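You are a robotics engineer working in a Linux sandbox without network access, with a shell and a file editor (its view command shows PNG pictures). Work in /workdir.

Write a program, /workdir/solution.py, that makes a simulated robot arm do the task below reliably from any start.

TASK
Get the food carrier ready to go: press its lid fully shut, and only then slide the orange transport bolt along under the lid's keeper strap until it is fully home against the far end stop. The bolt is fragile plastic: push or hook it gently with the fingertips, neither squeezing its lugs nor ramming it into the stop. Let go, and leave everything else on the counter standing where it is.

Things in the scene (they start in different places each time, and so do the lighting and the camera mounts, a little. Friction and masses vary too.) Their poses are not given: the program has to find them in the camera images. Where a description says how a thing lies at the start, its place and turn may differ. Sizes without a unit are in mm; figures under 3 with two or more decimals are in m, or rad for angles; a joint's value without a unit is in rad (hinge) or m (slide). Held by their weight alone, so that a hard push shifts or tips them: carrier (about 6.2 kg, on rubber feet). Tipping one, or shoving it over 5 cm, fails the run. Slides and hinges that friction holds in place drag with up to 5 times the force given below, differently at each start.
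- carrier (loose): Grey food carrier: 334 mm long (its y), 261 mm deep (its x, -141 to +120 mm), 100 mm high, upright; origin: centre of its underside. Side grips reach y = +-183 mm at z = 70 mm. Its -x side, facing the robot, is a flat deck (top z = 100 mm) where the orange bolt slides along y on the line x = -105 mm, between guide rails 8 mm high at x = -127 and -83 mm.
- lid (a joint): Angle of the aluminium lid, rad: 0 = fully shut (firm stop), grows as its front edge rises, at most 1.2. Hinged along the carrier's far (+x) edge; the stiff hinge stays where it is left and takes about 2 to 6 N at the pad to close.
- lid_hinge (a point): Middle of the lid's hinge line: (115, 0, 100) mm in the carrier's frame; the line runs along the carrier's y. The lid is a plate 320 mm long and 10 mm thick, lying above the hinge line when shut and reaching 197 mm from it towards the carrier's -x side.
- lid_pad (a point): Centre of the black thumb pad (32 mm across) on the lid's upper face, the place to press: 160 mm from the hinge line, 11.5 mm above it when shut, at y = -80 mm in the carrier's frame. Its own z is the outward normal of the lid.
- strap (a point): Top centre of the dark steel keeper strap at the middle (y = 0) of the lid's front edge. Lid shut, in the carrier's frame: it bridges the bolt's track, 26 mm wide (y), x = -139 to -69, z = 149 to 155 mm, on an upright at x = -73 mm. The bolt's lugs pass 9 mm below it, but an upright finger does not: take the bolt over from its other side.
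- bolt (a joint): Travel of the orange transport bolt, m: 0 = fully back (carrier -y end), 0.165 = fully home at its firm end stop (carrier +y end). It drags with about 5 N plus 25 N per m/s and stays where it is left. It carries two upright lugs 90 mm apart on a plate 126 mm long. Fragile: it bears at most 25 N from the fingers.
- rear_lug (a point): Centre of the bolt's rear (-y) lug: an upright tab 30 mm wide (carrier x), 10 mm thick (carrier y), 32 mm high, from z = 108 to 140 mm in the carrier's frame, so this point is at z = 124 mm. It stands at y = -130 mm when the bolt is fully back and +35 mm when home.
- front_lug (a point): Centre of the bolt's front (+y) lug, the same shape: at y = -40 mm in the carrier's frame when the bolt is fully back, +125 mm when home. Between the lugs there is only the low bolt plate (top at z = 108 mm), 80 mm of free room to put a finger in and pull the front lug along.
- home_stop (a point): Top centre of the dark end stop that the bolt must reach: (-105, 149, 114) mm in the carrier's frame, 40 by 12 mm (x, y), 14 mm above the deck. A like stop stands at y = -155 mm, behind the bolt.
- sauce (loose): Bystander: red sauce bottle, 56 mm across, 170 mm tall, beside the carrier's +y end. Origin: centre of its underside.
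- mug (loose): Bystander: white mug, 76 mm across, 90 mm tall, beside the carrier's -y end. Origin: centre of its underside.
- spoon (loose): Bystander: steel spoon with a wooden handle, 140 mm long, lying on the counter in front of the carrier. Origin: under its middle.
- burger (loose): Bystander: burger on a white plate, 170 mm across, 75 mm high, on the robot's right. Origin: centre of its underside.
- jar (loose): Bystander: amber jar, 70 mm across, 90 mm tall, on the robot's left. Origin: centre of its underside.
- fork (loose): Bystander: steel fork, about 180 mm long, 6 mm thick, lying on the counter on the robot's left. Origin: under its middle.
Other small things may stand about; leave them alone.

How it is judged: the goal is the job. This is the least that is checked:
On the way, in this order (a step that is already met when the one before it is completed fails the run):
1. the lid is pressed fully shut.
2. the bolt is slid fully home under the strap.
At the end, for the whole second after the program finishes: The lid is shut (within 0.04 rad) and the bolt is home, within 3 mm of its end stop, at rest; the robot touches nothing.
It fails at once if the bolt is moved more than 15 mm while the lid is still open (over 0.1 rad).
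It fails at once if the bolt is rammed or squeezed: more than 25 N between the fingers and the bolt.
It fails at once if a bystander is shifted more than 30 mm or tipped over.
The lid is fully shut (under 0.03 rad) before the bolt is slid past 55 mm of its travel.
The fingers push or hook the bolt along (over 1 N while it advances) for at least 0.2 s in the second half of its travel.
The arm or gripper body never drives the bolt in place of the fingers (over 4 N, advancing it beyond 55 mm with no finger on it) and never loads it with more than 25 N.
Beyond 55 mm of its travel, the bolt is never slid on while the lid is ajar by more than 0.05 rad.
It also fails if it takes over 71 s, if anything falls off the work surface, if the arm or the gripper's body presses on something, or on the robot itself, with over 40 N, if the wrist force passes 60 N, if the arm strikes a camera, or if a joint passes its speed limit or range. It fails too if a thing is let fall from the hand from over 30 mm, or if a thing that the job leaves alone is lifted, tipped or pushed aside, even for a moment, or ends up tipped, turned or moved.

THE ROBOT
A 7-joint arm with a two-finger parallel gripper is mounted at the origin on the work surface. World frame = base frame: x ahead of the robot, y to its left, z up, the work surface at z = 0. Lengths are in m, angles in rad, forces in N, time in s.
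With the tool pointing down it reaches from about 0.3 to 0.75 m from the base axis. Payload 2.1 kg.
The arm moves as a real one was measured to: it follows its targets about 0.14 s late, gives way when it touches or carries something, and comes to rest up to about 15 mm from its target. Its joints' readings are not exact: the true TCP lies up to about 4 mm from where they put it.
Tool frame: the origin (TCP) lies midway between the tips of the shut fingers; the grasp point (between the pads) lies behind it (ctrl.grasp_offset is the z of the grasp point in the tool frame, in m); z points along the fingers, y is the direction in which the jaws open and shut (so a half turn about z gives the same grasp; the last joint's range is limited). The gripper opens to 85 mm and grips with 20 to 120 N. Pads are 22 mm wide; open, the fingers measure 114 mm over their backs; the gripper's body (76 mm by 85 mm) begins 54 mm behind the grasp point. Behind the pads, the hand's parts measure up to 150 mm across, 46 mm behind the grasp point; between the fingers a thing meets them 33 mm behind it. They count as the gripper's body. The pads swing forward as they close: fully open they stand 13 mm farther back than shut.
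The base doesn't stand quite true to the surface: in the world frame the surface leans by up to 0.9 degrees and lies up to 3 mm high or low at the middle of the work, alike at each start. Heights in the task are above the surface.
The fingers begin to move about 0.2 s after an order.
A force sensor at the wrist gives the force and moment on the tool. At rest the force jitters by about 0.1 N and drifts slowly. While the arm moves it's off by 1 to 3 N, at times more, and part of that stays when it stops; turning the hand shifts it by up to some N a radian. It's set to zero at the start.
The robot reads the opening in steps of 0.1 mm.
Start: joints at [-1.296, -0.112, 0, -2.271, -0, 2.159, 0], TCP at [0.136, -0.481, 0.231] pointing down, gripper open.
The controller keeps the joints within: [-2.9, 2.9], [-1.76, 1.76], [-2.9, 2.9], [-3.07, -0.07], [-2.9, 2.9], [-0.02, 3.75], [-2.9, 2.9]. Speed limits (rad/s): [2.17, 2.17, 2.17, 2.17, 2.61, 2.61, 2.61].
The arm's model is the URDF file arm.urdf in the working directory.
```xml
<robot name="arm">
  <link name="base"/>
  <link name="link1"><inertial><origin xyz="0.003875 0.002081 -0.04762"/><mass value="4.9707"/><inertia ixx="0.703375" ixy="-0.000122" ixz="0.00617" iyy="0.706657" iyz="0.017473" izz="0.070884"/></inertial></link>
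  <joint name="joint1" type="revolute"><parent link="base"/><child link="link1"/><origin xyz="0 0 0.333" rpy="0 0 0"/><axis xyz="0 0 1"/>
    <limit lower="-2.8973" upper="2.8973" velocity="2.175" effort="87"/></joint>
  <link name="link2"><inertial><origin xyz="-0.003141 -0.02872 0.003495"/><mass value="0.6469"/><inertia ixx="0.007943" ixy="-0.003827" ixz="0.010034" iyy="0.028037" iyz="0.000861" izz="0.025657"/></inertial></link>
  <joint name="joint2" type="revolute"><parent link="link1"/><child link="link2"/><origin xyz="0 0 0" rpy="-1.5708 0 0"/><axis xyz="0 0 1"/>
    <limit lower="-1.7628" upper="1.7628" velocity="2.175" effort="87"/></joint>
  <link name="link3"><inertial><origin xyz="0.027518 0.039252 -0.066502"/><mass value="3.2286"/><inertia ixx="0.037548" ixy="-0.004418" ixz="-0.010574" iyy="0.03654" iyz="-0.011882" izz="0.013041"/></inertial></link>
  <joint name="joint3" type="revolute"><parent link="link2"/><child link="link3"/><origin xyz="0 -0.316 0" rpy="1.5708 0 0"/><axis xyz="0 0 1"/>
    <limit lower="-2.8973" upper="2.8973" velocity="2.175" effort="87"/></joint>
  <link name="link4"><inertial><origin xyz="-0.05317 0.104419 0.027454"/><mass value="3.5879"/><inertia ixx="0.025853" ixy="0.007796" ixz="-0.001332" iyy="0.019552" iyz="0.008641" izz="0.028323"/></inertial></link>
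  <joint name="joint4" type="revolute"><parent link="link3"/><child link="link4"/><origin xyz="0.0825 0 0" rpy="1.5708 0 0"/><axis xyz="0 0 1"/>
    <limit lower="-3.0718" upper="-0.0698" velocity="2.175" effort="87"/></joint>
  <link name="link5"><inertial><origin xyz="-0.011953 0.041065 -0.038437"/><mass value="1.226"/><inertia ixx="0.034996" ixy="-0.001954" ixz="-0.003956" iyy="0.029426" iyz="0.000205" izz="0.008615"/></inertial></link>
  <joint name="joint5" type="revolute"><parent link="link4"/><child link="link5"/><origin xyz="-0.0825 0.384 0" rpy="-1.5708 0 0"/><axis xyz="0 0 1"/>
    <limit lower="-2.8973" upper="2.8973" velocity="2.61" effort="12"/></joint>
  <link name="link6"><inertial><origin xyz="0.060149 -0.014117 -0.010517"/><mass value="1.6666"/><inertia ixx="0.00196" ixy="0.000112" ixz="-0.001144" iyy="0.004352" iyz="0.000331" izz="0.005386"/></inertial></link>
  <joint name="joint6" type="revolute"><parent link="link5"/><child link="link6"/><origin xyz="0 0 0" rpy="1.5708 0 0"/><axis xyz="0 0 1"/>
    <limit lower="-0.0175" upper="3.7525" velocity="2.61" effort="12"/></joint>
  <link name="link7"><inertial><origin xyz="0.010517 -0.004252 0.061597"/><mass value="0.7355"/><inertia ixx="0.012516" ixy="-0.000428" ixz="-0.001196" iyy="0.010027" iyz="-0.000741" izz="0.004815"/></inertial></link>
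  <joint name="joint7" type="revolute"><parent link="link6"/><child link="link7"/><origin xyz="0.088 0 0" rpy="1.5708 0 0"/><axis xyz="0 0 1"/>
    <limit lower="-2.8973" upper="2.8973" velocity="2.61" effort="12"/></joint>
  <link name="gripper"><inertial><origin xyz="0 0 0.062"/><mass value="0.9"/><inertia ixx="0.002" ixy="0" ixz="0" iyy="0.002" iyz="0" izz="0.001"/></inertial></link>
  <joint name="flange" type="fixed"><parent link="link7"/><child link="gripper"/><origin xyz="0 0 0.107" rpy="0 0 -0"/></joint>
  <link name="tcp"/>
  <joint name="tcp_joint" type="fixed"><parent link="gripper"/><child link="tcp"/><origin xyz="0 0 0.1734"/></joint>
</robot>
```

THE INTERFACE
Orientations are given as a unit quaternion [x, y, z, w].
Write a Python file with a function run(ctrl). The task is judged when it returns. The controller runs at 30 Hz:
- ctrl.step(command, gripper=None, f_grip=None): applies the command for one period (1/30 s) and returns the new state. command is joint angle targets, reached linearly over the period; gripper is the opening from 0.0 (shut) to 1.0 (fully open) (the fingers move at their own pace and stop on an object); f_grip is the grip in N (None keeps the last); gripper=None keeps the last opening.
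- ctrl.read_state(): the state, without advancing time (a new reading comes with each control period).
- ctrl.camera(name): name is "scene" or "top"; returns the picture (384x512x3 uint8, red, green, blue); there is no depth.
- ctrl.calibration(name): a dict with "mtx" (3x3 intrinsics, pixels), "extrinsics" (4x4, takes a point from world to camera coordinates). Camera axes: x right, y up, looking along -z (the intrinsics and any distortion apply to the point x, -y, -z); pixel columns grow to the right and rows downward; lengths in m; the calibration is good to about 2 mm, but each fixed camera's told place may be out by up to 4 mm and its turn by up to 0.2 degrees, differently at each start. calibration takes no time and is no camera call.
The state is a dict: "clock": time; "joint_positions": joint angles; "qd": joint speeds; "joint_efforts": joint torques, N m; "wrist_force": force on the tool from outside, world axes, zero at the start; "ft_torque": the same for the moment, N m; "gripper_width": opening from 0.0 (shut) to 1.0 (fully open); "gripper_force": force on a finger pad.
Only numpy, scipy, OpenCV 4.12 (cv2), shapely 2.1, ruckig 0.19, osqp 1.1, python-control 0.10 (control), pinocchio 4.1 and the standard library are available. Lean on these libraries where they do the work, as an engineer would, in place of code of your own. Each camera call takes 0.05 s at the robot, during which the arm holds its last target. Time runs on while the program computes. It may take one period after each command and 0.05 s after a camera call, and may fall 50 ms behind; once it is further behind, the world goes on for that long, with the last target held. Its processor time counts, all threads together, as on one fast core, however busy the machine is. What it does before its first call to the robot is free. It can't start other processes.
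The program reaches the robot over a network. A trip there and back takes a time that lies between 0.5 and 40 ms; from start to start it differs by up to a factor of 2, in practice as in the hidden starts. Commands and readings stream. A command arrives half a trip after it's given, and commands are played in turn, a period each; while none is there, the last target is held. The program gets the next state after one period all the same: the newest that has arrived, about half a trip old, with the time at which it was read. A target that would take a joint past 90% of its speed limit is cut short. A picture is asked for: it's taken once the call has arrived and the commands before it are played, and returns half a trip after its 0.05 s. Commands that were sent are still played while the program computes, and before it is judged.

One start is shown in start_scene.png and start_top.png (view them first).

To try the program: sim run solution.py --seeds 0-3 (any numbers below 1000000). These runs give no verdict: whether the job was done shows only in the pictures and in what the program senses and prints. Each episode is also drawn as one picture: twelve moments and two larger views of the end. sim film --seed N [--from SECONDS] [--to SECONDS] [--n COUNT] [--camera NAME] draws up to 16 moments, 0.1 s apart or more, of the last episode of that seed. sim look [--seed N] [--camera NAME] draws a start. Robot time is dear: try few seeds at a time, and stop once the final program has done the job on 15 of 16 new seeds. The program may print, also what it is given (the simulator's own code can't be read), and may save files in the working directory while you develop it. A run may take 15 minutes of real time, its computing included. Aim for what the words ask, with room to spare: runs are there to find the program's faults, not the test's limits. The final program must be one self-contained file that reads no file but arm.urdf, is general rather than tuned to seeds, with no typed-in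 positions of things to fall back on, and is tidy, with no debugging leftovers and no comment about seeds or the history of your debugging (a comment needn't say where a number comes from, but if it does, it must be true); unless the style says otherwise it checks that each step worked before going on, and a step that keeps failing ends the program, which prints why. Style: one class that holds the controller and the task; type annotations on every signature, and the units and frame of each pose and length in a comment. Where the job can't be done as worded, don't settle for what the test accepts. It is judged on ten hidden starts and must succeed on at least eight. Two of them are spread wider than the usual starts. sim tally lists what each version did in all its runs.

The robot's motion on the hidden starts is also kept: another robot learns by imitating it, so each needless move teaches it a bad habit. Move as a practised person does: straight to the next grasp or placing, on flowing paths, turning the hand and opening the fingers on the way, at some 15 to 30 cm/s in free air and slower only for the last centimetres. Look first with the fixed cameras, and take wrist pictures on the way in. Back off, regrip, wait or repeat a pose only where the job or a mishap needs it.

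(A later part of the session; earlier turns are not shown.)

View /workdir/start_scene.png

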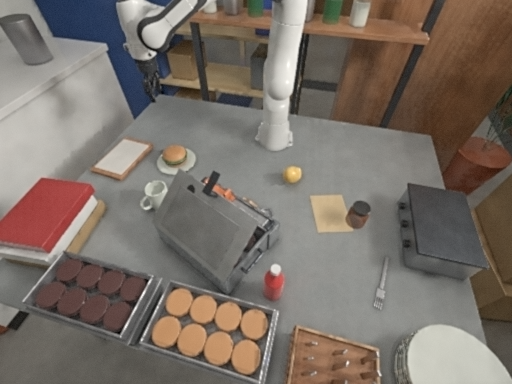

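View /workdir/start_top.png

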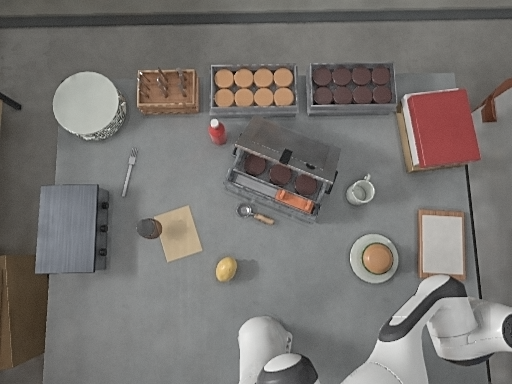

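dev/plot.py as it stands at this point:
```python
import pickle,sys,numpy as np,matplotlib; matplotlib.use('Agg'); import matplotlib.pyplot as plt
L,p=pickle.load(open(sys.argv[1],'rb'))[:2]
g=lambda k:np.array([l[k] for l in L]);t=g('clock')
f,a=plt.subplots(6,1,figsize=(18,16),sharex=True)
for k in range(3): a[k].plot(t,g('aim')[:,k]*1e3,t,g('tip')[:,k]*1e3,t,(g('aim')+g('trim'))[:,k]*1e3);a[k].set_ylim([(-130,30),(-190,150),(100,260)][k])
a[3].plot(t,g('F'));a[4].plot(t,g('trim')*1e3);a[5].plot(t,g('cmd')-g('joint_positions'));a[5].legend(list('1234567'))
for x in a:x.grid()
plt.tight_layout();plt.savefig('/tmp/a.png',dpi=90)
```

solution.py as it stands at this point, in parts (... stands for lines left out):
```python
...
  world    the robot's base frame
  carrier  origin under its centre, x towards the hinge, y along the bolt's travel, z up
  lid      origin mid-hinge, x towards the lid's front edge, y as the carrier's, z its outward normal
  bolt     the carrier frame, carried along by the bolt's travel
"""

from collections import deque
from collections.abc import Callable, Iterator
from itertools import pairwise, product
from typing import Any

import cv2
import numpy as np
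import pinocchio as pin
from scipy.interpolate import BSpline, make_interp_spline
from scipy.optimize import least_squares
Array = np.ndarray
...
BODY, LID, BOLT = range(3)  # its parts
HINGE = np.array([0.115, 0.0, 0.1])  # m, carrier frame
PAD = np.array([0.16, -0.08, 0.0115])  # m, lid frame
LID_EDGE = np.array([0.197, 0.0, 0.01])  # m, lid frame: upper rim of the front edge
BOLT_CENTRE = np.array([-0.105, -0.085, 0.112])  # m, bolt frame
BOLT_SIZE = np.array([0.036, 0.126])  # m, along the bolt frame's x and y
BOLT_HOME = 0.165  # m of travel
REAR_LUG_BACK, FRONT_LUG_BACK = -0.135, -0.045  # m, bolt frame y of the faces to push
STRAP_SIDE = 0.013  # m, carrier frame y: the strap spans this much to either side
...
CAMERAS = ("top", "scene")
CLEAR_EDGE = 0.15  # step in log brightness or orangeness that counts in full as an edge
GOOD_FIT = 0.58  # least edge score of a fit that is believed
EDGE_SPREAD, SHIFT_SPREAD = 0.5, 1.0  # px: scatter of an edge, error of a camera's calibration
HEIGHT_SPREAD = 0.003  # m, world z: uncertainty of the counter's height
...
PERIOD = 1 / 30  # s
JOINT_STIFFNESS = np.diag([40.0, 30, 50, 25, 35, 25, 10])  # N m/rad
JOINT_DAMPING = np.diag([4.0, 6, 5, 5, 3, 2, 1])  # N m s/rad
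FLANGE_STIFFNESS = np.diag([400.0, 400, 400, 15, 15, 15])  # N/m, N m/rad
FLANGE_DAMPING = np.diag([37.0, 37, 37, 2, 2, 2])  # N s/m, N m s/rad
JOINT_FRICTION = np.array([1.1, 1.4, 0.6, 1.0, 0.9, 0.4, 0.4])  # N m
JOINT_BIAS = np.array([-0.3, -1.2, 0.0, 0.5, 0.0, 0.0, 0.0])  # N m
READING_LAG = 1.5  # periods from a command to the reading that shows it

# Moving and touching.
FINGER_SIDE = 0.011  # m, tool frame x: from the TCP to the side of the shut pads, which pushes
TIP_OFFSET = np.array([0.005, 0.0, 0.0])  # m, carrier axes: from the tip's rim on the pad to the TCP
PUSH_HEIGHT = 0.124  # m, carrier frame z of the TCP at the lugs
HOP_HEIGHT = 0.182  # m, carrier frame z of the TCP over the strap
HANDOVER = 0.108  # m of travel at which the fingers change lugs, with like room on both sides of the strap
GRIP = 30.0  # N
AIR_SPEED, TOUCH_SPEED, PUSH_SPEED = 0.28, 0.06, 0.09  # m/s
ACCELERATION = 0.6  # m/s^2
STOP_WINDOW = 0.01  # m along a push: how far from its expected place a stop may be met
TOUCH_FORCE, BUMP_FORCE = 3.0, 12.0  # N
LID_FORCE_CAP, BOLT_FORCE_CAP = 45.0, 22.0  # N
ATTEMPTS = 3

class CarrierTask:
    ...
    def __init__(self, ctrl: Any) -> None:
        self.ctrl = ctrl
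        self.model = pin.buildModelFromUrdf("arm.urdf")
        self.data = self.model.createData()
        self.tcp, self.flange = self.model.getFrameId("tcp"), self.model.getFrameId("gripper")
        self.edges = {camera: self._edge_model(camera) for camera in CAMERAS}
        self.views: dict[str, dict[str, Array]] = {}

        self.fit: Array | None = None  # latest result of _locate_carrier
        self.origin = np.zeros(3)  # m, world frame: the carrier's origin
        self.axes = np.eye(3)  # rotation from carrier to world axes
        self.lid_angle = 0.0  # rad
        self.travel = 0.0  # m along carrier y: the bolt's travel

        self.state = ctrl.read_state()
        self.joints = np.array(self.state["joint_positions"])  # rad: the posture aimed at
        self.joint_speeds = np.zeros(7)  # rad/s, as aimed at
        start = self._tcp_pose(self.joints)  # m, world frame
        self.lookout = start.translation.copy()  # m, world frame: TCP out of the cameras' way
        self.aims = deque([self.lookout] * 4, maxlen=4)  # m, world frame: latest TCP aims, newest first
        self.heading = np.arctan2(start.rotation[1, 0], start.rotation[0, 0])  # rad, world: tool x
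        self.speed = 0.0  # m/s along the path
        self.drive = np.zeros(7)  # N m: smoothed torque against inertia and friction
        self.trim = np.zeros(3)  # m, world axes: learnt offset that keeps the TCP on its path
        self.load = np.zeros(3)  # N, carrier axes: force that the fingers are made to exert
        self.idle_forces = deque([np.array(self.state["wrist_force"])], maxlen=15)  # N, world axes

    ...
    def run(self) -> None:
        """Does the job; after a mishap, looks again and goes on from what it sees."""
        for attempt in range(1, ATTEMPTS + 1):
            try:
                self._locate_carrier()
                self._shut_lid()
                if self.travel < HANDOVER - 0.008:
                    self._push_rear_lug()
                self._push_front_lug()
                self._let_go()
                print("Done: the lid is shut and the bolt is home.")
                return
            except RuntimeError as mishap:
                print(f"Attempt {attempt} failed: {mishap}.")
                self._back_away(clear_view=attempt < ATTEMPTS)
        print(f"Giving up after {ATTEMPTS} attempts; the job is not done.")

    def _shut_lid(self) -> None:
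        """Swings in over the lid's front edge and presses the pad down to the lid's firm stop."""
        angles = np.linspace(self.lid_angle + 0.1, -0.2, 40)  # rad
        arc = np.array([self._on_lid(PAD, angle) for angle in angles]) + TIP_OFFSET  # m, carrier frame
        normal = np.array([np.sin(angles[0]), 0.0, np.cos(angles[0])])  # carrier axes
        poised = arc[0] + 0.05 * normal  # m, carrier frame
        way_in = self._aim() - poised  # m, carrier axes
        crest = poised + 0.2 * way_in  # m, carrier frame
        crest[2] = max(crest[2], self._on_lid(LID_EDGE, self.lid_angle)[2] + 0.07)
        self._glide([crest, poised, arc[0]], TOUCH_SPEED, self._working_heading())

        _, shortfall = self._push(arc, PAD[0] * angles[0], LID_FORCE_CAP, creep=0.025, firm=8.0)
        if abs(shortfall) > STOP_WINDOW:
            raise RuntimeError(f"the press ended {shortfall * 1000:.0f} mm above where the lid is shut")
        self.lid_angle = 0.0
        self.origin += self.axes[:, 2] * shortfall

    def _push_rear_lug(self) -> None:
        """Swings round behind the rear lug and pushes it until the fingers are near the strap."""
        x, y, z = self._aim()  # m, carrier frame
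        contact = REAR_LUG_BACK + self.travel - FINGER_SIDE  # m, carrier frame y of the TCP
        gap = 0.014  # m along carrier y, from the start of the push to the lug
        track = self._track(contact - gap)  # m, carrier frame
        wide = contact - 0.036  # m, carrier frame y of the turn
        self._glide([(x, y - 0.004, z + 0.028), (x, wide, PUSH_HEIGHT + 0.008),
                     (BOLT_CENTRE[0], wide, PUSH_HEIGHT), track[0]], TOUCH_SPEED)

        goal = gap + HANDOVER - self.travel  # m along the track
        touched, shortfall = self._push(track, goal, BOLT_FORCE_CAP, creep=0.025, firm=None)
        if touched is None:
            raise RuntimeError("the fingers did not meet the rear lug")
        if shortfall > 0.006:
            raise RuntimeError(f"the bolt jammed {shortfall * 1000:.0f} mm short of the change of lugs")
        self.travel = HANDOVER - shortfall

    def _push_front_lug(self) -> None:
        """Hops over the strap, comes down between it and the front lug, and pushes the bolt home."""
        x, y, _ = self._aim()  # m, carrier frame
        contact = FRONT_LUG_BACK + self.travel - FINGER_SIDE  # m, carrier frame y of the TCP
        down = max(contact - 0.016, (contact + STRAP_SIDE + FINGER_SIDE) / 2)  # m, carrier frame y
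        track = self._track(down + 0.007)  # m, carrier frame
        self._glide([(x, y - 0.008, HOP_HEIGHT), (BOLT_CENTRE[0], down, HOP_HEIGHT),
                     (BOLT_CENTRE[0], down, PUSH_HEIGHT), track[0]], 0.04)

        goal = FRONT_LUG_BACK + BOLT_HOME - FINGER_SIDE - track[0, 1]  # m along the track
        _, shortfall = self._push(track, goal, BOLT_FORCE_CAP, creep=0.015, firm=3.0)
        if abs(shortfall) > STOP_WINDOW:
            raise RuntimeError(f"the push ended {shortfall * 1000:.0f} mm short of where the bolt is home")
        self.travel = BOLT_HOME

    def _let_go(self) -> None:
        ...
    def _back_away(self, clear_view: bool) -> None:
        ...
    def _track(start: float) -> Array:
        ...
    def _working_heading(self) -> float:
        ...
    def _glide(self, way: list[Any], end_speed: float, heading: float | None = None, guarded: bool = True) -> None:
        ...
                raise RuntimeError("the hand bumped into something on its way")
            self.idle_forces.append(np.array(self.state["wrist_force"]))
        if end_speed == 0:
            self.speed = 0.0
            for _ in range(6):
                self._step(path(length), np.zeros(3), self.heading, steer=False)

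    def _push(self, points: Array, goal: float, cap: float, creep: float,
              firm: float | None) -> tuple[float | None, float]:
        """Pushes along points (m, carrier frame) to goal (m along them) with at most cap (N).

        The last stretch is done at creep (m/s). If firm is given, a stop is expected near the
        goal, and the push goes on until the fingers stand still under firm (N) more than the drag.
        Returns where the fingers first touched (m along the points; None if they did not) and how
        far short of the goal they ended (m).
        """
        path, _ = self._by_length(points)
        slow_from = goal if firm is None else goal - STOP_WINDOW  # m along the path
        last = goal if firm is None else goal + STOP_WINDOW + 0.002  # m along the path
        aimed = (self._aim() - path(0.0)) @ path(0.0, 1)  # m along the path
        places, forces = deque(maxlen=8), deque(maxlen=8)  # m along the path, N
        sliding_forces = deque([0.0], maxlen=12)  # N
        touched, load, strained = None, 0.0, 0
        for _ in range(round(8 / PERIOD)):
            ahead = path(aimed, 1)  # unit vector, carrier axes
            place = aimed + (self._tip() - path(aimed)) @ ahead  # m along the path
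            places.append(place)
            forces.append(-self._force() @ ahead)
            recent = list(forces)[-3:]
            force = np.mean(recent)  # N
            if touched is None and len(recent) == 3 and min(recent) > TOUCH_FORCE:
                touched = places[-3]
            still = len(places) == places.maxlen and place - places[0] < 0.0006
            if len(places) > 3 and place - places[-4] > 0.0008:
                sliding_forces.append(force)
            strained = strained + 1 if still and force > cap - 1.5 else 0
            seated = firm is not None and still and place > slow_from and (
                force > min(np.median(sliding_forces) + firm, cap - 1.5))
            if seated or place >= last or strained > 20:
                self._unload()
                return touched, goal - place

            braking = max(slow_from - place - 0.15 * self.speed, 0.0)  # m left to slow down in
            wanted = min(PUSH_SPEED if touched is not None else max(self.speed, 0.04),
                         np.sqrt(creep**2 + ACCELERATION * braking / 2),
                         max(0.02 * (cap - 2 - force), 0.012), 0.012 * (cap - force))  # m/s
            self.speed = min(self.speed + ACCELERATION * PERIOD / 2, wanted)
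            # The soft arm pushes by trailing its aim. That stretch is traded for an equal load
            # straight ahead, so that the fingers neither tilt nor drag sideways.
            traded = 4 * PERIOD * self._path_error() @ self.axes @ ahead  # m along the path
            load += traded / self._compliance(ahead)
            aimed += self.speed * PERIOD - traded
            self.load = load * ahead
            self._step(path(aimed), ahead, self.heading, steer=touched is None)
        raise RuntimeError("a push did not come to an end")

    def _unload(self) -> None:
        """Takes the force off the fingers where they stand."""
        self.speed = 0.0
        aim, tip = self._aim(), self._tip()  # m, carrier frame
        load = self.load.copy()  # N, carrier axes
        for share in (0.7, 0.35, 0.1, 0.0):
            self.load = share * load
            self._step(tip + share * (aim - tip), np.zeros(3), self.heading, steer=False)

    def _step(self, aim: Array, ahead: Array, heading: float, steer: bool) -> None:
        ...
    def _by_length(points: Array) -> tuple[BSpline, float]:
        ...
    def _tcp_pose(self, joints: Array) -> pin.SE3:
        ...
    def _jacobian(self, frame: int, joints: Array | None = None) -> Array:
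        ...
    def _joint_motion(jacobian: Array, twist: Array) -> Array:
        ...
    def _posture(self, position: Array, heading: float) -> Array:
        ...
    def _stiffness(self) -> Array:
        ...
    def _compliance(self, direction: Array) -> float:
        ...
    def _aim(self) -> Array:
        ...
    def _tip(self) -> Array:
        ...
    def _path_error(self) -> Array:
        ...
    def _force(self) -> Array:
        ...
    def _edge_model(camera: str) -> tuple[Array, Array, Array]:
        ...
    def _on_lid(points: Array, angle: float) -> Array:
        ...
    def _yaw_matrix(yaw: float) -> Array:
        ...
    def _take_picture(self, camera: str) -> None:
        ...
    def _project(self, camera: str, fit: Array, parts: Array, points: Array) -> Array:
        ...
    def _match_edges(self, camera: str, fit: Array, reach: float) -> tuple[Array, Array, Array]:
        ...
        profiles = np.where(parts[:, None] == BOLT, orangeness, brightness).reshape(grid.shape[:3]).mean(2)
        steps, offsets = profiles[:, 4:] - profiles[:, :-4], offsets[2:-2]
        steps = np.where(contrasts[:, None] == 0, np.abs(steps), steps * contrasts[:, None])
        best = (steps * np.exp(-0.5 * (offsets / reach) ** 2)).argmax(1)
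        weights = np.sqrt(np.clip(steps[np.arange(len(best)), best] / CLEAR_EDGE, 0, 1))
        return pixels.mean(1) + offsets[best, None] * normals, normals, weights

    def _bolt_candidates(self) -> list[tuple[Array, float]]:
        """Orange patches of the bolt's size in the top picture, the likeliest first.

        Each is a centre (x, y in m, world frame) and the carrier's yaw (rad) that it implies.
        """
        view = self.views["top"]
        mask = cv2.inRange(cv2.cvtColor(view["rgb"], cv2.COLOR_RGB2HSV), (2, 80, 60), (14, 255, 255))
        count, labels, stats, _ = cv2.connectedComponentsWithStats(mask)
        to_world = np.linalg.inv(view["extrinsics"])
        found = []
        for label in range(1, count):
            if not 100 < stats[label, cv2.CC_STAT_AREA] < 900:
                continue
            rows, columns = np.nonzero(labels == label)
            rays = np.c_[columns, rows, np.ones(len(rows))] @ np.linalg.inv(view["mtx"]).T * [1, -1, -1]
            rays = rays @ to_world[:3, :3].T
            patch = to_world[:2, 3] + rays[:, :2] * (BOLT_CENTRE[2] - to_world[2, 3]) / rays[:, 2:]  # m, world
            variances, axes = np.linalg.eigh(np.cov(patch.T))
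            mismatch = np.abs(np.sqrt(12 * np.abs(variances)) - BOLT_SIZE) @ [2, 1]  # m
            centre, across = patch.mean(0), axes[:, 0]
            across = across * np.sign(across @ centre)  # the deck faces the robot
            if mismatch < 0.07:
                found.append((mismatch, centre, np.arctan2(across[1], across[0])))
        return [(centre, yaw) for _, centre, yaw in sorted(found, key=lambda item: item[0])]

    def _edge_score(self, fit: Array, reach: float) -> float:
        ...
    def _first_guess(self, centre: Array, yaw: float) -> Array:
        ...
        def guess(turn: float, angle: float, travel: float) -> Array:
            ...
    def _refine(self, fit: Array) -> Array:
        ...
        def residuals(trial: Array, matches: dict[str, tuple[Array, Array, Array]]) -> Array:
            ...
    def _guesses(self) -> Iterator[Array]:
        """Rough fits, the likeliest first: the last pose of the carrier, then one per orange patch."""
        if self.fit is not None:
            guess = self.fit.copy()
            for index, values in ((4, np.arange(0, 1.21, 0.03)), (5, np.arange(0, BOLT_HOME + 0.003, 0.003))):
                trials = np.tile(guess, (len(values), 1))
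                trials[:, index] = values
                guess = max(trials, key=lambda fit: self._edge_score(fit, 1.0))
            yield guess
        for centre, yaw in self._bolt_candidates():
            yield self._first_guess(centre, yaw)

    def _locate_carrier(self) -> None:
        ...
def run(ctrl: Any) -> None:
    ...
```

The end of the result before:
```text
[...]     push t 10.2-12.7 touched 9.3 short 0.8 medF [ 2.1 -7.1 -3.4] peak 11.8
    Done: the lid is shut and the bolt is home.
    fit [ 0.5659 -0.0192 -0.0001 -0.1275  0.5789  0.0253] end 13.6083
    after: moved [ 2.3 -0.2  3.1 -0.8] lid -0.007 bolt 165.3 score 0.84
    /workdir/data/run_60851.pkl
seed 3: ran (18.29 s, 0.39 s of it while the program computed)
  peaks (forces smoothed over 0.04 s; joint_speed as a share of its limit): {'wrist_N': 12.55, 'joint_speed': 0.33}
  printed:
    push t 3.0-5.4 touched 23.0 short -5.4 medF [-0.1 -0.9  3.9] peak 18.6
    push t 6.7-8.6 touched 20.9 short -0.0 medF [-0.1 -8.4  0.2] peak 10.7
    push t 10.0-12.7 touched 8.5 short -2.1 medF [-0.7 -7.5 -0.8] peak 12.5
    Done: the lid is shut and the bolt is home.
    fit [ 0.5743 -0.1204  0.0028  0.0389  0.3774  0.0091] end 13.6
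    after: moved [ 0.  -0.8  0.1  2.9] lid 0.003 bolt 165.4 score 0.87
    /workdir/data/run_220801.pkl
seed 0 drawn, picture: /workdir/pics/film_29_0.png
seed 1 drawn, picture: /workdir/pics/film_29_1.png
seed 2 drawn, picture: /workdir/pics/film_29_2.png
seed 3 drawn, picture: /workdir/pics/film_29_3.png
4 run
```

```bash
cd /workdir; python dev/plot.py data/run_68668.pkl
```

View /tmp/a.png

View /workdir/pics/film_29_0.png

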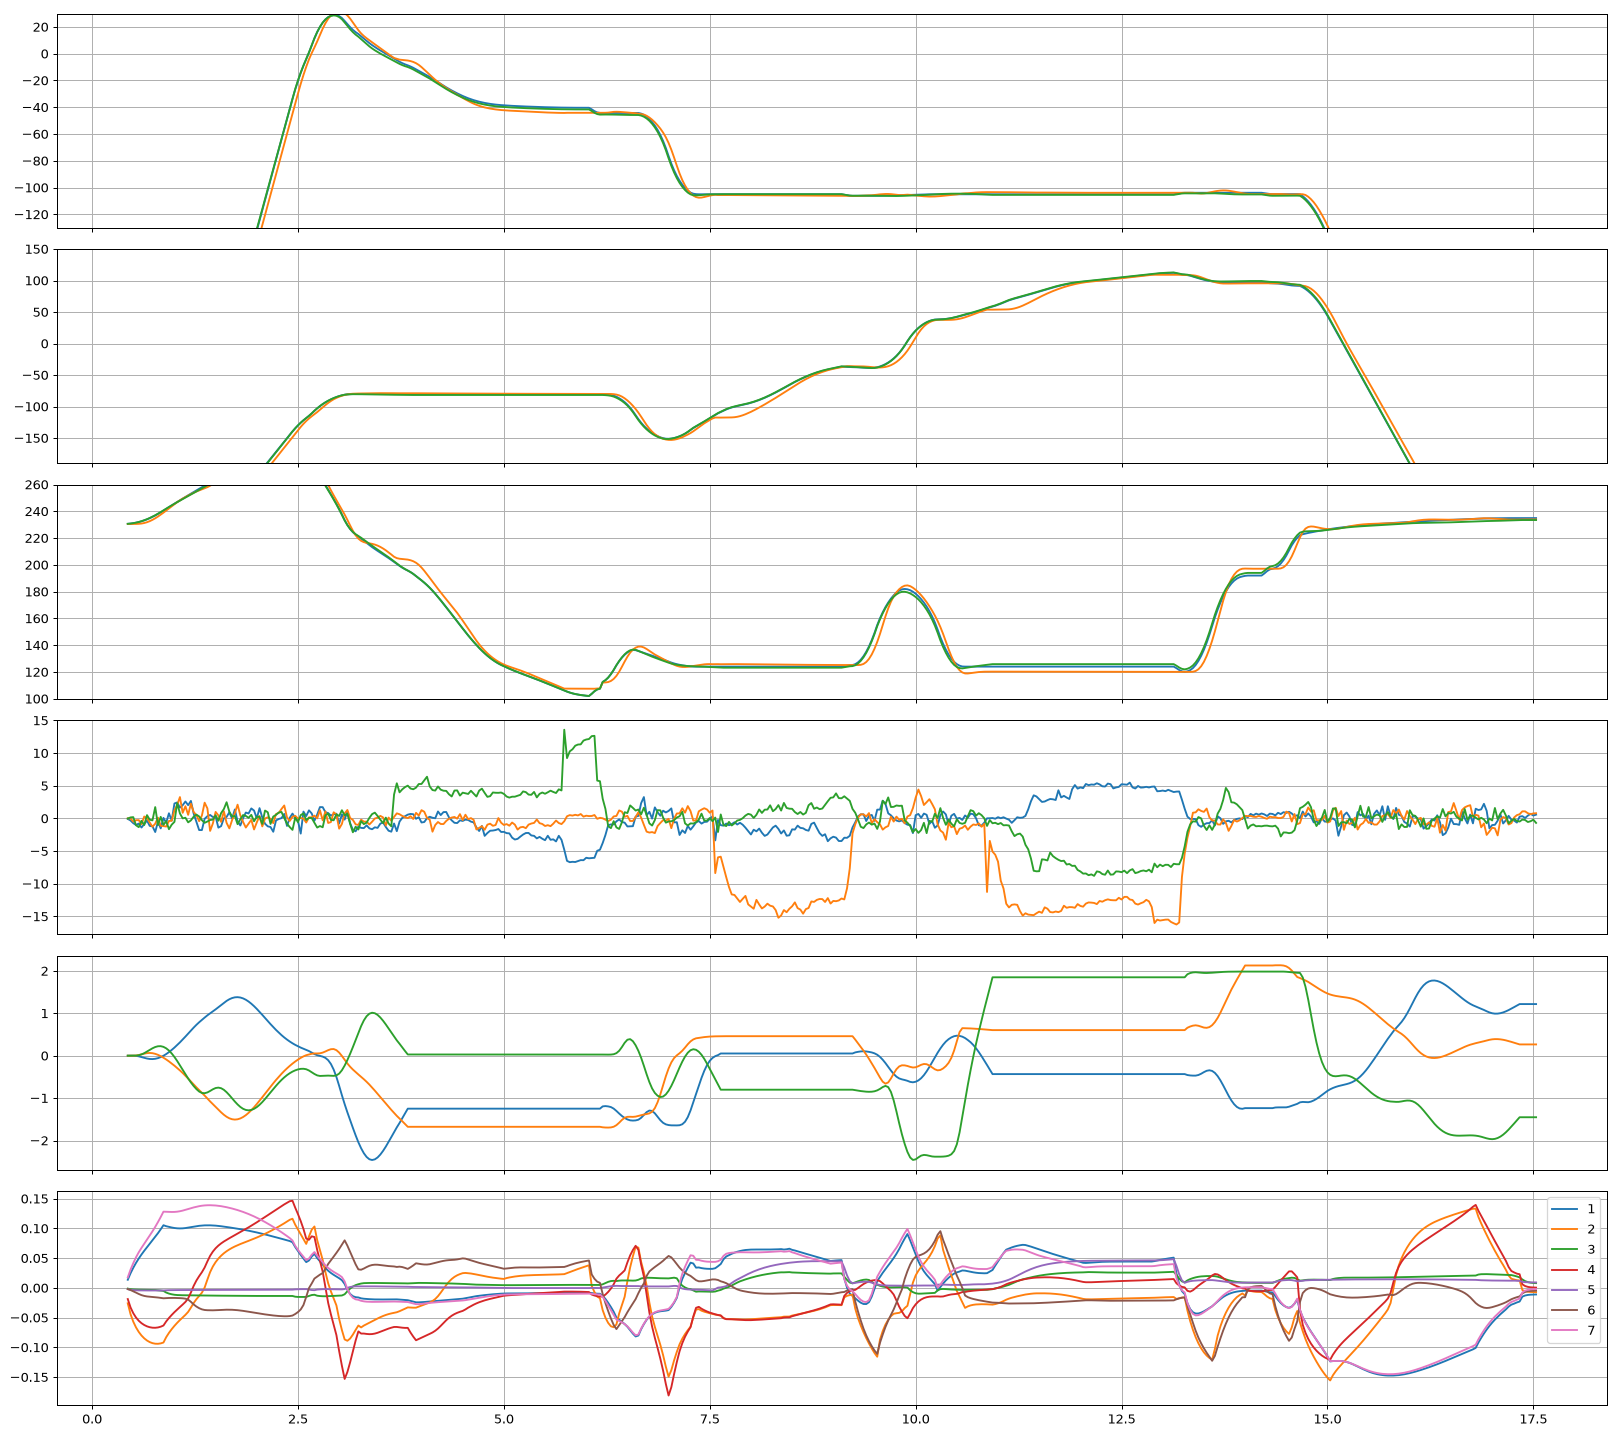

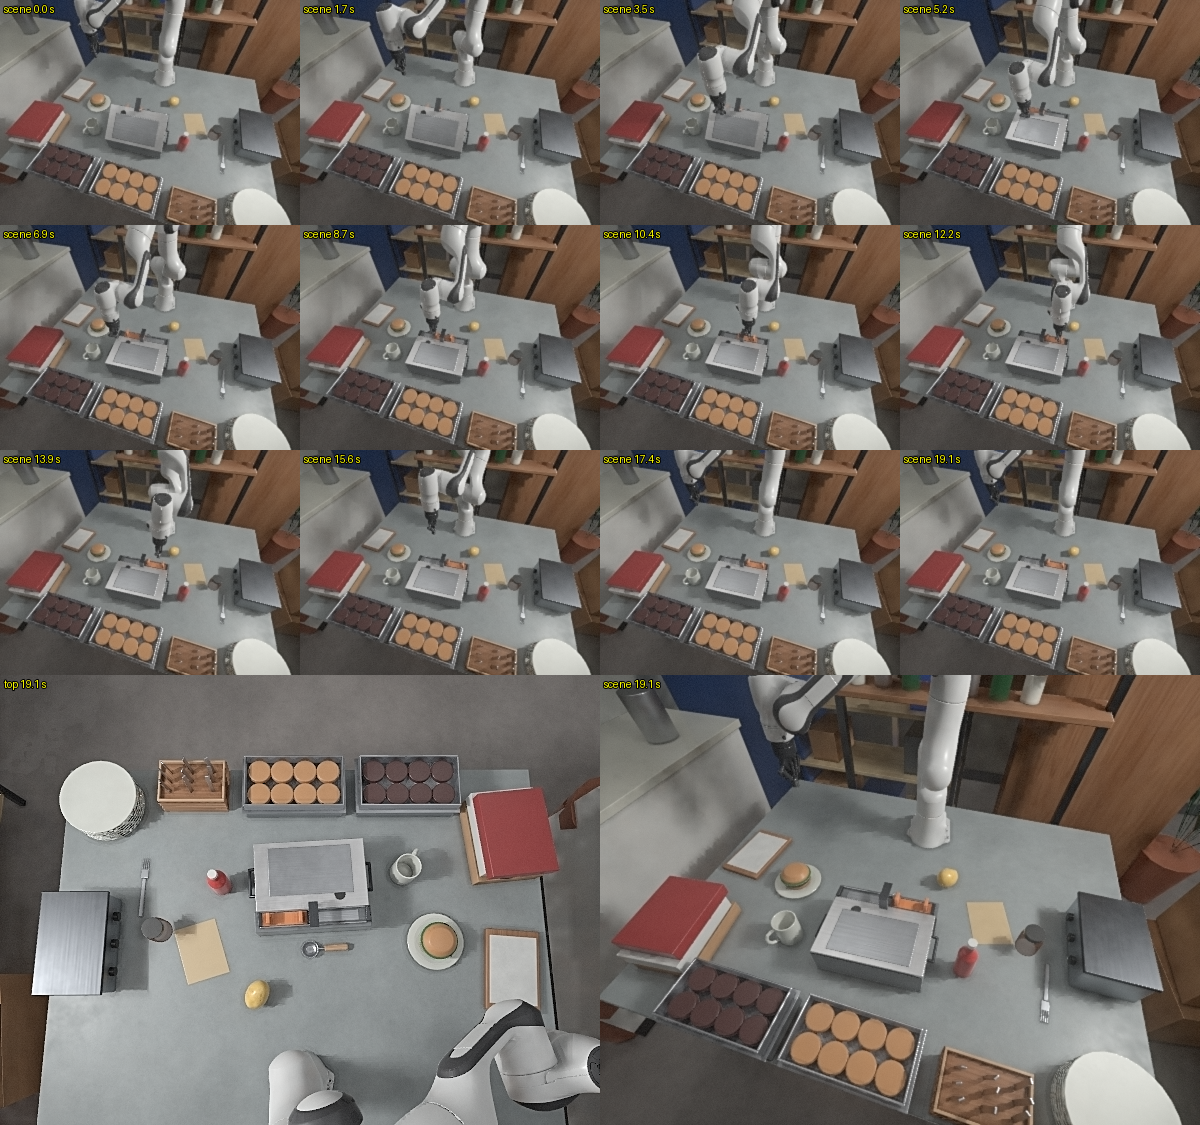

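```bash
cd /workdir; python - <<'E'
t=open('solution.py').read()
a=t.index("    def _push(self"); b=t.index("    def _unload(self")
t=t[:a]+'''    def _push(self, points: Array, goal: float, cruise: float, creep: float, cap: float,
              firm: float | None) -> float:
        """Pushes along points (m, carrier frame) to goal (m along them) with at most cap (N).

        The speed falls from cruise to creep (m/s) near the goal. If firm is given, a stop must be
        met near the goal: the push goes on until the fingers stand still under firm (N) more than
        the drag. Returns how far past the goal the fingers ended (m).
        """
        path, _ = self._by_length(points)
        slow_from = goal if firm is None else goal - STOP_WINDOW  # m along the path
        aimed = (self._aim() - path(0.0)) @ path(0.0, 1)  # m along the path
        places, forces = deque(maxlen=8), deque(maxlen=8)  # m along the path, N
        drags = deque([0.0], maxlen=12)  # N, while moving
        thrust, give = 0.0, np.zeros(3)  # N, along the path and across it (carrier axes)
        touched, stuck_periods = False, 0
        for _ in range(round(12 / PERIOD)):
            ahead = path(aimed, 1)  # unit vector, carrier axes
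            place = aimed + (self._tip() - path(aimed)) @ ahead  # m along the path
            felt = self._force()  # N, carrier axes
            places.append(place)
            forces.append(-felt @ ahead)
            force = np.mean(list(forces)[-3:])  # N
            touched = touched or force > TOUCH_FORCE
            if len(places) > 3 and place - places[-4] > 0.0008:
                drags.append(force)
            still = len(places) == places.maxlen and place - places[0] < 0.0006
            stuck_periods = stuck_periods + 1 if still and force > cap - 1.5 else 0

            if firm is None:
                arrived = touched and place >= goal
            else:
                arrived = still and place > slow_from and force > min(np.median(drags) + firm, cap - 1.5)
            if arrived:
                self._unload()
                return place - goal
            if stuck_periods > 20:
                raise RuntimeError(f"it jammed {(goal - place) * 1000:.0f} mm short of its goal")
            if place > goal + (0.0 if firm is None else 1.6 * STOP_WINDOW):
                raise RuntimeError("the fingers did not meet what they should have")

            braking = max(slow_from - place - 0.12 * self.speed, 0.0)  # m left to slow down in
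            self.speed = min(self.speed + ACCELERATION * PERIOD / 2,
                             cruise if touched or place > 0.03 else max(self.speed, 0.04),
                             np.sqrt(creep**2 + ACCELERATION * braking),
                             max(0.015 * (cap - 1 - np.mean(forces)), 0.012),
                             0.02 * (cap - force))
            # The soft arm pushes by trailing its aim. That stretch is traded for an equal thrust
            # straight ahead, and side forces are given way to, so that the fingers push squarely.
            traded = 4 * PERIOD * self._path_error() @ self.axes @ ahead  # m along the path
            thrust += traded / self._compliance(ahead)
            aimed += self.speed * PERIOD - traded
            if force > TOUCH_FORCE:
                give += PERIOD * (3 * (felt + forces[-1] * ahead) - give)
            self.load = thrust * ahead + give
            self._step(path(aimed), ahead, self.heading, steer=False)
        raise RuntimeError("the push did not come to an end")

'''+t[b:]
def rep(a,b):
    global t
    assert t.count(a)==1,a
    t=t.replace(a,b)
rep('''        _, shortfall = self._push(arc, PAD[0] * angles[0], LID_FORCE_CAP, creep=0.025, firm=8.0)
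        if abs(shortfall) > STOP_WINDOW:
            raise RuntimeError(f"the press ended {shortfall * 1000:.0f} mm above where the lid is shut")
        self.lid_angle = 0.0
        self.origin += self.axes[:, 2] * shortfall
''','''        goal = PAD[0] * angles[0]  # m along the arc
        lower = self._push(arc, goal, cruise=0.13, creep=0.025, cap=LID_FORCE_CAP, firm=8.0)  # m
        self.origin[2] -= lower  # touch gives the height better than the cameras do
        self.lid_angle = 0.0
''')
rep('''        touched, shortfall = self._push(track, goal, BOLT_FORCE_CAP, creep=0.025, firm=None)
        if touched is None:
            raise RuntimeError("the fingers did not meet the rear lug")
        if shortfall > 0.006:
            raise RuntimeError(f"the bolt jammed {shortfall * 1000:.0f} mm short of the change of lugs")
        self.travel = HANDOVER - shortfall
''','''        self.travel = HANDOVER + self._push(track, goal, cruise=0.09, creep=0.025, cap=BOLT_FORCE_CAP, firm=None)
''')
rep('''        _, shortfall = self._push(track, goal, BOLT_FORCE_CAP, creep=0.015, firm=3.0)
        if abs(shortfall) > STOP_WINDOW:
            raise RuntimeError(f"the push ended {shortfall * 1000:.0f} mm short of where the bolt is home")
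''','''        self._push(track, goal, cruise=0.07, creep=0.015, cap=BOLT_FORCE_CAP, firm=3.0)
''')
rep("AIR_SPEED, TOUCH_SPEED, PUSH_SPEED = 0.28, 0.06, 0.09  # m/s","AIR_SPEED, TOUCH_SPEED = 0.28, 0.06  # m/s")
rep("READING_LAG = 1.5  # periods from a command to the reading that shows it\n","")
rep("from collections.abc import Callable, Iterator","from collections.abc import Iterator")
rep("[self.lookout] * 4, maxlen=4","[self.lookout] * 3, maxlen=3")
rep("HANDOVER = 0.108","HANDOVER = 0.107")
rep("(x, y - 0.008, HOP_HEIGHT)","(x, y - 0.012, HOP_HEIGHT)")
rep('''            try:
                self._locate_carrier()
                self._shut_lid()
                if self.travel < HANDOVER - 0.008:
                    self._push_rear_lug()
                self._push_front_lug()
                self._let_go()
                print("Done: the lid is shut and the bolt is home.")
                return
            except RuntimeError as mishap:
                print(f"Attempt {attempt} failed: {mishap}.")
                self._back_away(clear_view=attempt < ATTEMPTS)
''','''            for name, step in steps.items():
                try:
                    step()
                except RuntimeError as mishap:
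                    print(f"Attempt {attempt} failed while {name}: {mishap}.")
                    self._back_away(clear_view=attempt < ATTEMPTS)
                    break
            else:
                print("Done: the lid is shut and the bolt is home.")
                return
''')
rep('''        for attempt in range(1, ATTEMPTS + 1):
''','''        steps = {
            "looking": self._locate_carrier,
            "shutting the lid": self._shut_lid,
            "pushing the rear lug": self._push_rear_lug,
            "pushing the front lug": self._push_front_lug,
            "letting go": self._let_go,
        }
        for attempt in range(1, ATTEMPTS + 1):
''')
rep('''near the strap."""
''','''near the strap."""
        if self.travel > HANDOVER - 0.006:
            return
''')
rep('''    def _bolt_candidates(self) -> list[tuple[Array, float]]:
        """Orange patches of the bolt's size in the top picture, the likeliest first.
''','''    def _bolt_candidates(self, saturation: int) -> list[tuple[Array, float]]:
        """Orange patches of the bolt's size and at least this saturation, the likeliest first.
''')
rep("(2, 80, 60), (14, 255, 255)","(2, saturation, 60), (14, 255, 255)")
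rep('''        for centre, yaw in self._bolt_candidates():
            yield self._first_guess(centre, yaw)
''','''        for saturation in (80, 110, 55):
            for centre, yaw in self._bolt_candidates(saturation)[:4]:
                yield self._first_guess(centre, yaw)
''')
open('solution.py','w').write(t)
w=open('dev/wrap.txt').read()
w=w.replace("def _push(self, points, goal, cap, **k)","def _push(self, points, goal, **k)").replace("_push(points, goal, cap, **k)","_push(points, goal, **k)").replace("touched %s short %.1f","past %.1f").replace("r[0] and round(r[0]*1e3,1),r[1]*1e3","r*1e3")
open('dev/wrap.txt','w').write(w)
E
export OMP_NUM_THREADS=1; python dev/model.py 0 120 > /tmp/o; head -30 /tmp/o; grep -v ' ok$' /tmp/o; python - <<'E'
import re,numpy as np
t=open('/tmp/o').read()
for k in 't lid bolt pk wr vhit pad q7 cv edge strap stop lug'.split():
    v=np.array(re.findall(r' '+k+r' ?\s*([\d.]+)',t),float);print(k,v.min(),np.median(v),v.max())
E
python dev/model.py 0 0; sed -i 's/a\[4\].plot(t,g(.trim.)\*1e3)/a[4].plot(t[1:],np.linalg.norm(np.diff(g("tip"),axis=0),axis=1)*30,t,g("speed"))/' dev/plot.py; python dev/plot.py /tmp/log.pkl
```

View /tmp/a.png

```text
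  0 t 14.9 a0 0.26 drag 17.7/19.0 lag 1.7 lid 0.000 bolt 165.0 pk 20.3 wr 30 vhit 16 pad 5 q7 2.35 cv 0.70 edge 67 strap 9 stop 10 lug 4 ok
  1 t 14.8 a0 0.91 drag 10.3/25.2 lag 1.2 lid 0.000 bolt 165.0 pk 13.1 wr 35 vhit 15 pad 6 q7 1.04 cv 0.73 edge 65 strap 11 stop 8 lug 1 ok
  2 t 14.3 a0 0.31 drag 14.9/ 7.3 lag 0.6 lid 0.000 bolt 165.0 pk 20.0 wr 20 vhit 15 pad 2 q7 1.43 cv 0.49 edge 68 strap 13 stop 10 lug 1 ok
  3 t 13.1 a0 0.66 drag 10.5/15.4 lag 0.8 lid 0.000 bolt 165.0 pk 13.8 wr 24 vhit 14 pad 7 q7 1.37 cv 0.56 edge 56 strap 8 stop 10 lug 1 ok
  4 t 13.5 a0 0.31 drag  9.6/24.5 lag 0.8 lid 0.000 bolt 165.0 pk 13.6 wr 33 vhit 15 pad 3 q7 1.38 cv 0.57 edge 55 strap 10 stop 10 lug 4 ok
  5 t 13.8 a0 0.45 drag  9.8/13.4 lag 0.6 lid 0.000 bolt 165.0 pk 13.9 wr 22 vhit 16 pad 6 q7 2.19 cv 0.53 edge 56 strap 10 stop 9 lug 2 ok
  6 t 13.3 a0 0.51 drag 13.5/20.9 lag 1.1 lid 0.000 bolt 165.0 pk 18.2 wr 30 vhit 15 pad 4 q7 2.04 cv 0.61 edge 55 strap 10 stop 9 lug 4 ok
  7 t 14.3 a0 0.41 drag 17.1/ 2.1 lag 1.9 lid 0.000 bolt 165.0 pk 21.3 wr 22 vhit 16 pad 4 q7 1.98 cv 0.46 edge 50 strap 11 stop 10 lug 3 ok
  8 t 13.7 a0 0.80 drag  9.9/14.3 lag 1.1 lid 0.000 bolt 165.0 pk 12.2 wr 23 vhit 15 pad 5 q7 2.58 cv 0.58 edge 66 strap 9 stop 10 lug 2 ok
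  9 t 15.9 a0 0.79 drag 17.7/26.1 lag 2.1 lid 0.000 bolt 165.0 pk 20.5 wr 36 vhit 15 pad 7 q7 1.69 cv 0.57 edge 42 strap 10 stop 11 lug 4 ok
 10 t 13.2 a0 0.35 drag  6.0/21.3 lag 1.9 lid 0.000 bolt 165.0 pk 10.7 wr 30 vhit 15 pad 4 q7 1.32 cv 0.60 edge 54 strap 12 stop 10 lug 4 ok
 11 t 18.7 a0 0.27 drag 17.9/ 4.0 lag 0.7 lid 0.000 bolt 165.0 pk 21.5 wr 22 vhit 15 pad 4 q7 1.94 cv 0.46 edge 66 strap 9 stop 9 lug 2 ok
 12 t 13.1 a0 0.38 drag  7.5/20.8 lag 0.7 lid 0.000 bolt 165.0 pk 10.0 wr 30 vhit 15 pad 1 q7 1.04 cv 0.66 edge 71 strap 12 stop 8 lug 3 ok
 13 t 15.1 a0 0.43 drag 18.2/19.2 lag 0.5 lid 0.000 bolt 165.0 pk 21.0 wr 28 vhit 15 pad 2 q7 1.87 cv 0.52 edge 55 strap 13 stop 9 lug 2 ok
 14 t 15.0 a0 0.85 drag 12.2/23.3 lag 1.7 lid 0.000 bolt 165.0 pk 15.3 wr 33 vhit 15 pad 4 q7 1.62 cv 0.65 edge 48 strap 11 stop 9 lug 5 ok
 15 t 13.3 a0 0.28 drag  6.2/22.1 lag 1.1 lid 0.000 bolt 165.0 pk 9.9 wr 31 vhit 15 pad 3 q7 2.40 cv 0.61 edge 68 strap 13 stop 9 lug 2 ok
 16 t 13.3 a0 0.49 drag  4.3/26.5 lag 2.0 lid 0.000 bolt 165.0 pk 9.9 wr 37 vhit 15 pad 6 q7 2.41 cv 0.72 edge 69 strap 13 stop 9 lug 3 ok
 17 t 13.7 a0 0.51 drag  9.8/14.0 lag 1.5 lid 0.000 bolt 165.0 pk 14.2 wr 23 vhit 15 pad 1 q7 1.64 cv 0.55 edge 54 strap 11 stop 9 lug 3 ok
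 18 t 12.6 a0 0.31 drag 12.5/20.0 lag 1.5 lid 0.000 bolt 165.0 pk 15.8 wr 30 vhit 16 pad 7 q7 2.44 cv 0.65 edge 67 strap 6 stop 11 lug 2 ok
 19 t 14.2 a0 0.29 drag 14.8/23.9 lag 1.4 lid 0.000 bolt 165.0 pk 17.7 wr 33 vhit 18 pad 3 q7 2.58 cv 0.66 edge 64 strap 12 stop 8 lug 2 ok
 20 t 12.7 a0 0.62 drag  5.1/ 4.8 lag 2.2 lid 0.000 bolt 165.0 pk 9.5 wr 15 vhit 15 pad 8 q7 2.45 cv 0.65 edge 66 strap 11 stop 10 lug 3 ok
 21 t 14.4 a0 0.31 drag 18.7/13.9 lag 0.7 lid 0.000 bolt 165.0 pk 21.5 wr 23 vhit 15 pad 2 q7 1.82 cv 0.50 edge 61 strap 12 stop 9 lug 2 ok
 22 t 14.9 a0 0.71 drag 18.8/25.8 lag 1.9 lid 0.000 bolt 165.0 pk 22.2 wr 37 vhit 17 pad 5 q7 2.26 cv 0.77 edge 65 strap 12 stop 9 lug 5 ok
 23 t 13.7 a0 0.33 drag 16.8/ 7.6 lag 0.9 lid 0.000 bolt 165.0 pk 19.7 wr 22 vhit 17 pad 3 q7 2.51 cv 0.65 edge 69 strap 11 stop 10 lug 3 ok
 24 t 13.4 a0 0.60 drag 12.5/26.5 lag 0.6 lid 0.000 bolt 165.0 pk 15.7 wr 35 vhit 15 pad 5 q7 1.86 cv 0.67 edge 54 strap 12 stop 9 lug 2 ok
 25 t 12.7 a0 0.51 drag  6.9/29.7 lag 1.8 lid 0.000 bolt 165.0 pk 10.2 wr 41 vhit 15 pad 9 q7 1.91 cv 0.79 edge 52 strap 7 stop 9 lug 2 ok
 26 t 13.4 a0 0.75 drag 12.2/19.8 lag 0.8 lid 0.000 bolt 165.0 pk 15.3 wr 30 vhit 16 pad 8 q7 2.29 cv 0.66 edge 57 strap 10 stop 10 lug 2 ok
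 27 t 13.1 a0 0.48 drag 15.8/ 2.3 lag 0.8 lid 0.000 bolt 165.0 pk 18.7 wr 20 vhit 17 pad 4 q7 2.29 cv 0.63 edge 59 strap 10 stop 10 lug 2 ok
 28 t 14.5 a0 0.27 drag  8.9/26.5 lag 2.1 lid 0.000 bolt 165.0 pk 12.1 wr 37 vhit 16 pad 3 q7 1.93 cv 0.68 edge 58 strap 9 stop 8 lug 3 ok
 29 t 33.4 a0 0.44 drag  4.3/13.0 lag 1.1 lid 0.000 bolt 28.8 pk 5.0 wr 86 vhit 0 pad 4 q7 2.08 cv 0.61 edge 56 strap 13 stop 9 lug 11 Attempt 1 failed while pushing the front lug: the fingers did not meet what they should have. Attempt 2 failed while pushing the rear lug: the fingers did not meet what they should have. Attempt 3 failed while pushing the rear lug: the fingers did not meet what they should have. Giving up after 3 attempts; the job is not done. 
 29 t 33.4 a0 0.44 drag  4.3/13.0 lag 1.1 lid 0.000 bolt 28.8 pk 5.0 wr 86 vhit 0 pad 4 q7 2.08 cv 0.61 edge 56 strap 13 stop 9 lug 11 Attempt 1 failed while pushing the front lug: the fingers did not meet what they should have. Attempt 2 failed while pushing the rear lug: the fingers did not meet what they should have. Attempt 3 failed while pushing the rear lug: the fingers did not meet what they should have. Giving up after 3 attempts; the job is not done. 
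 35 t 35.1 a0 0.91 drag  4.0/14.7 lag 2.0 lid 0.000 bolt 23.0 pk 4.4 wr 87 vhit 0 pad 5 q7 1.46 cv 0.57 edge 34 strap 11 stop 8 lug 4 Attempt 1 failed while pushing the front lug: the fingers did not meet what they should have. Attempt 2 failed while pushing the rear lug: the fingers did not meet what they should have. Attempt 3 failed while pushing the rear lug: the fingers did not meet what they should have. Giving up after 3 attempts; the job is not done. 
 49 t 33.2 a0 0.69 drag  4.2/23.7 lag 2.2 lid 0.000 bolt 83.9 pk 4.9 wr 85 vhit 0 pad 6 q7 2.24 cv 0.69 edge 60 strap 7 stop 10 lug 0 Attempt 1 failed while pushing the front lug: the fingers did not meet what they should have. Attempt 2 failed while pushing the rear lug: the fingers did not meet what they should have. Attempt 3 failed while pushing the rear lug: the fingers did not meet what they should have. Giving up after 3 attempts; the job is not done. 
t 12.5 14.0 35.1
lid 0.0 0.0 0.0
bolt 23.0 165.0 165.0
pk 4.4 15.05 22.5
wr 12.0 28.0 87.0
vhit 0.0 15.0 19.0
pad 1.0 4.0 11.0
q7 0.91 1.99 2.58
cv 0.46 0.61 0.82
edge 34.0 56.5 84.0
strap 6.0 11.0 14.0
stop 6.0 9.0 11.0
lug 0.0 3.0 11.0
  0 t 14.9 a0 0.26 drag 17.7/19.0 lag 1.7 lid 0.000 bolt 165.0 pk 20.3 wr 30 vhit 16 pad 5 q7 2.35 cv 0.70 edge 67 strap 9 stop 10 lug 4 ok
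```

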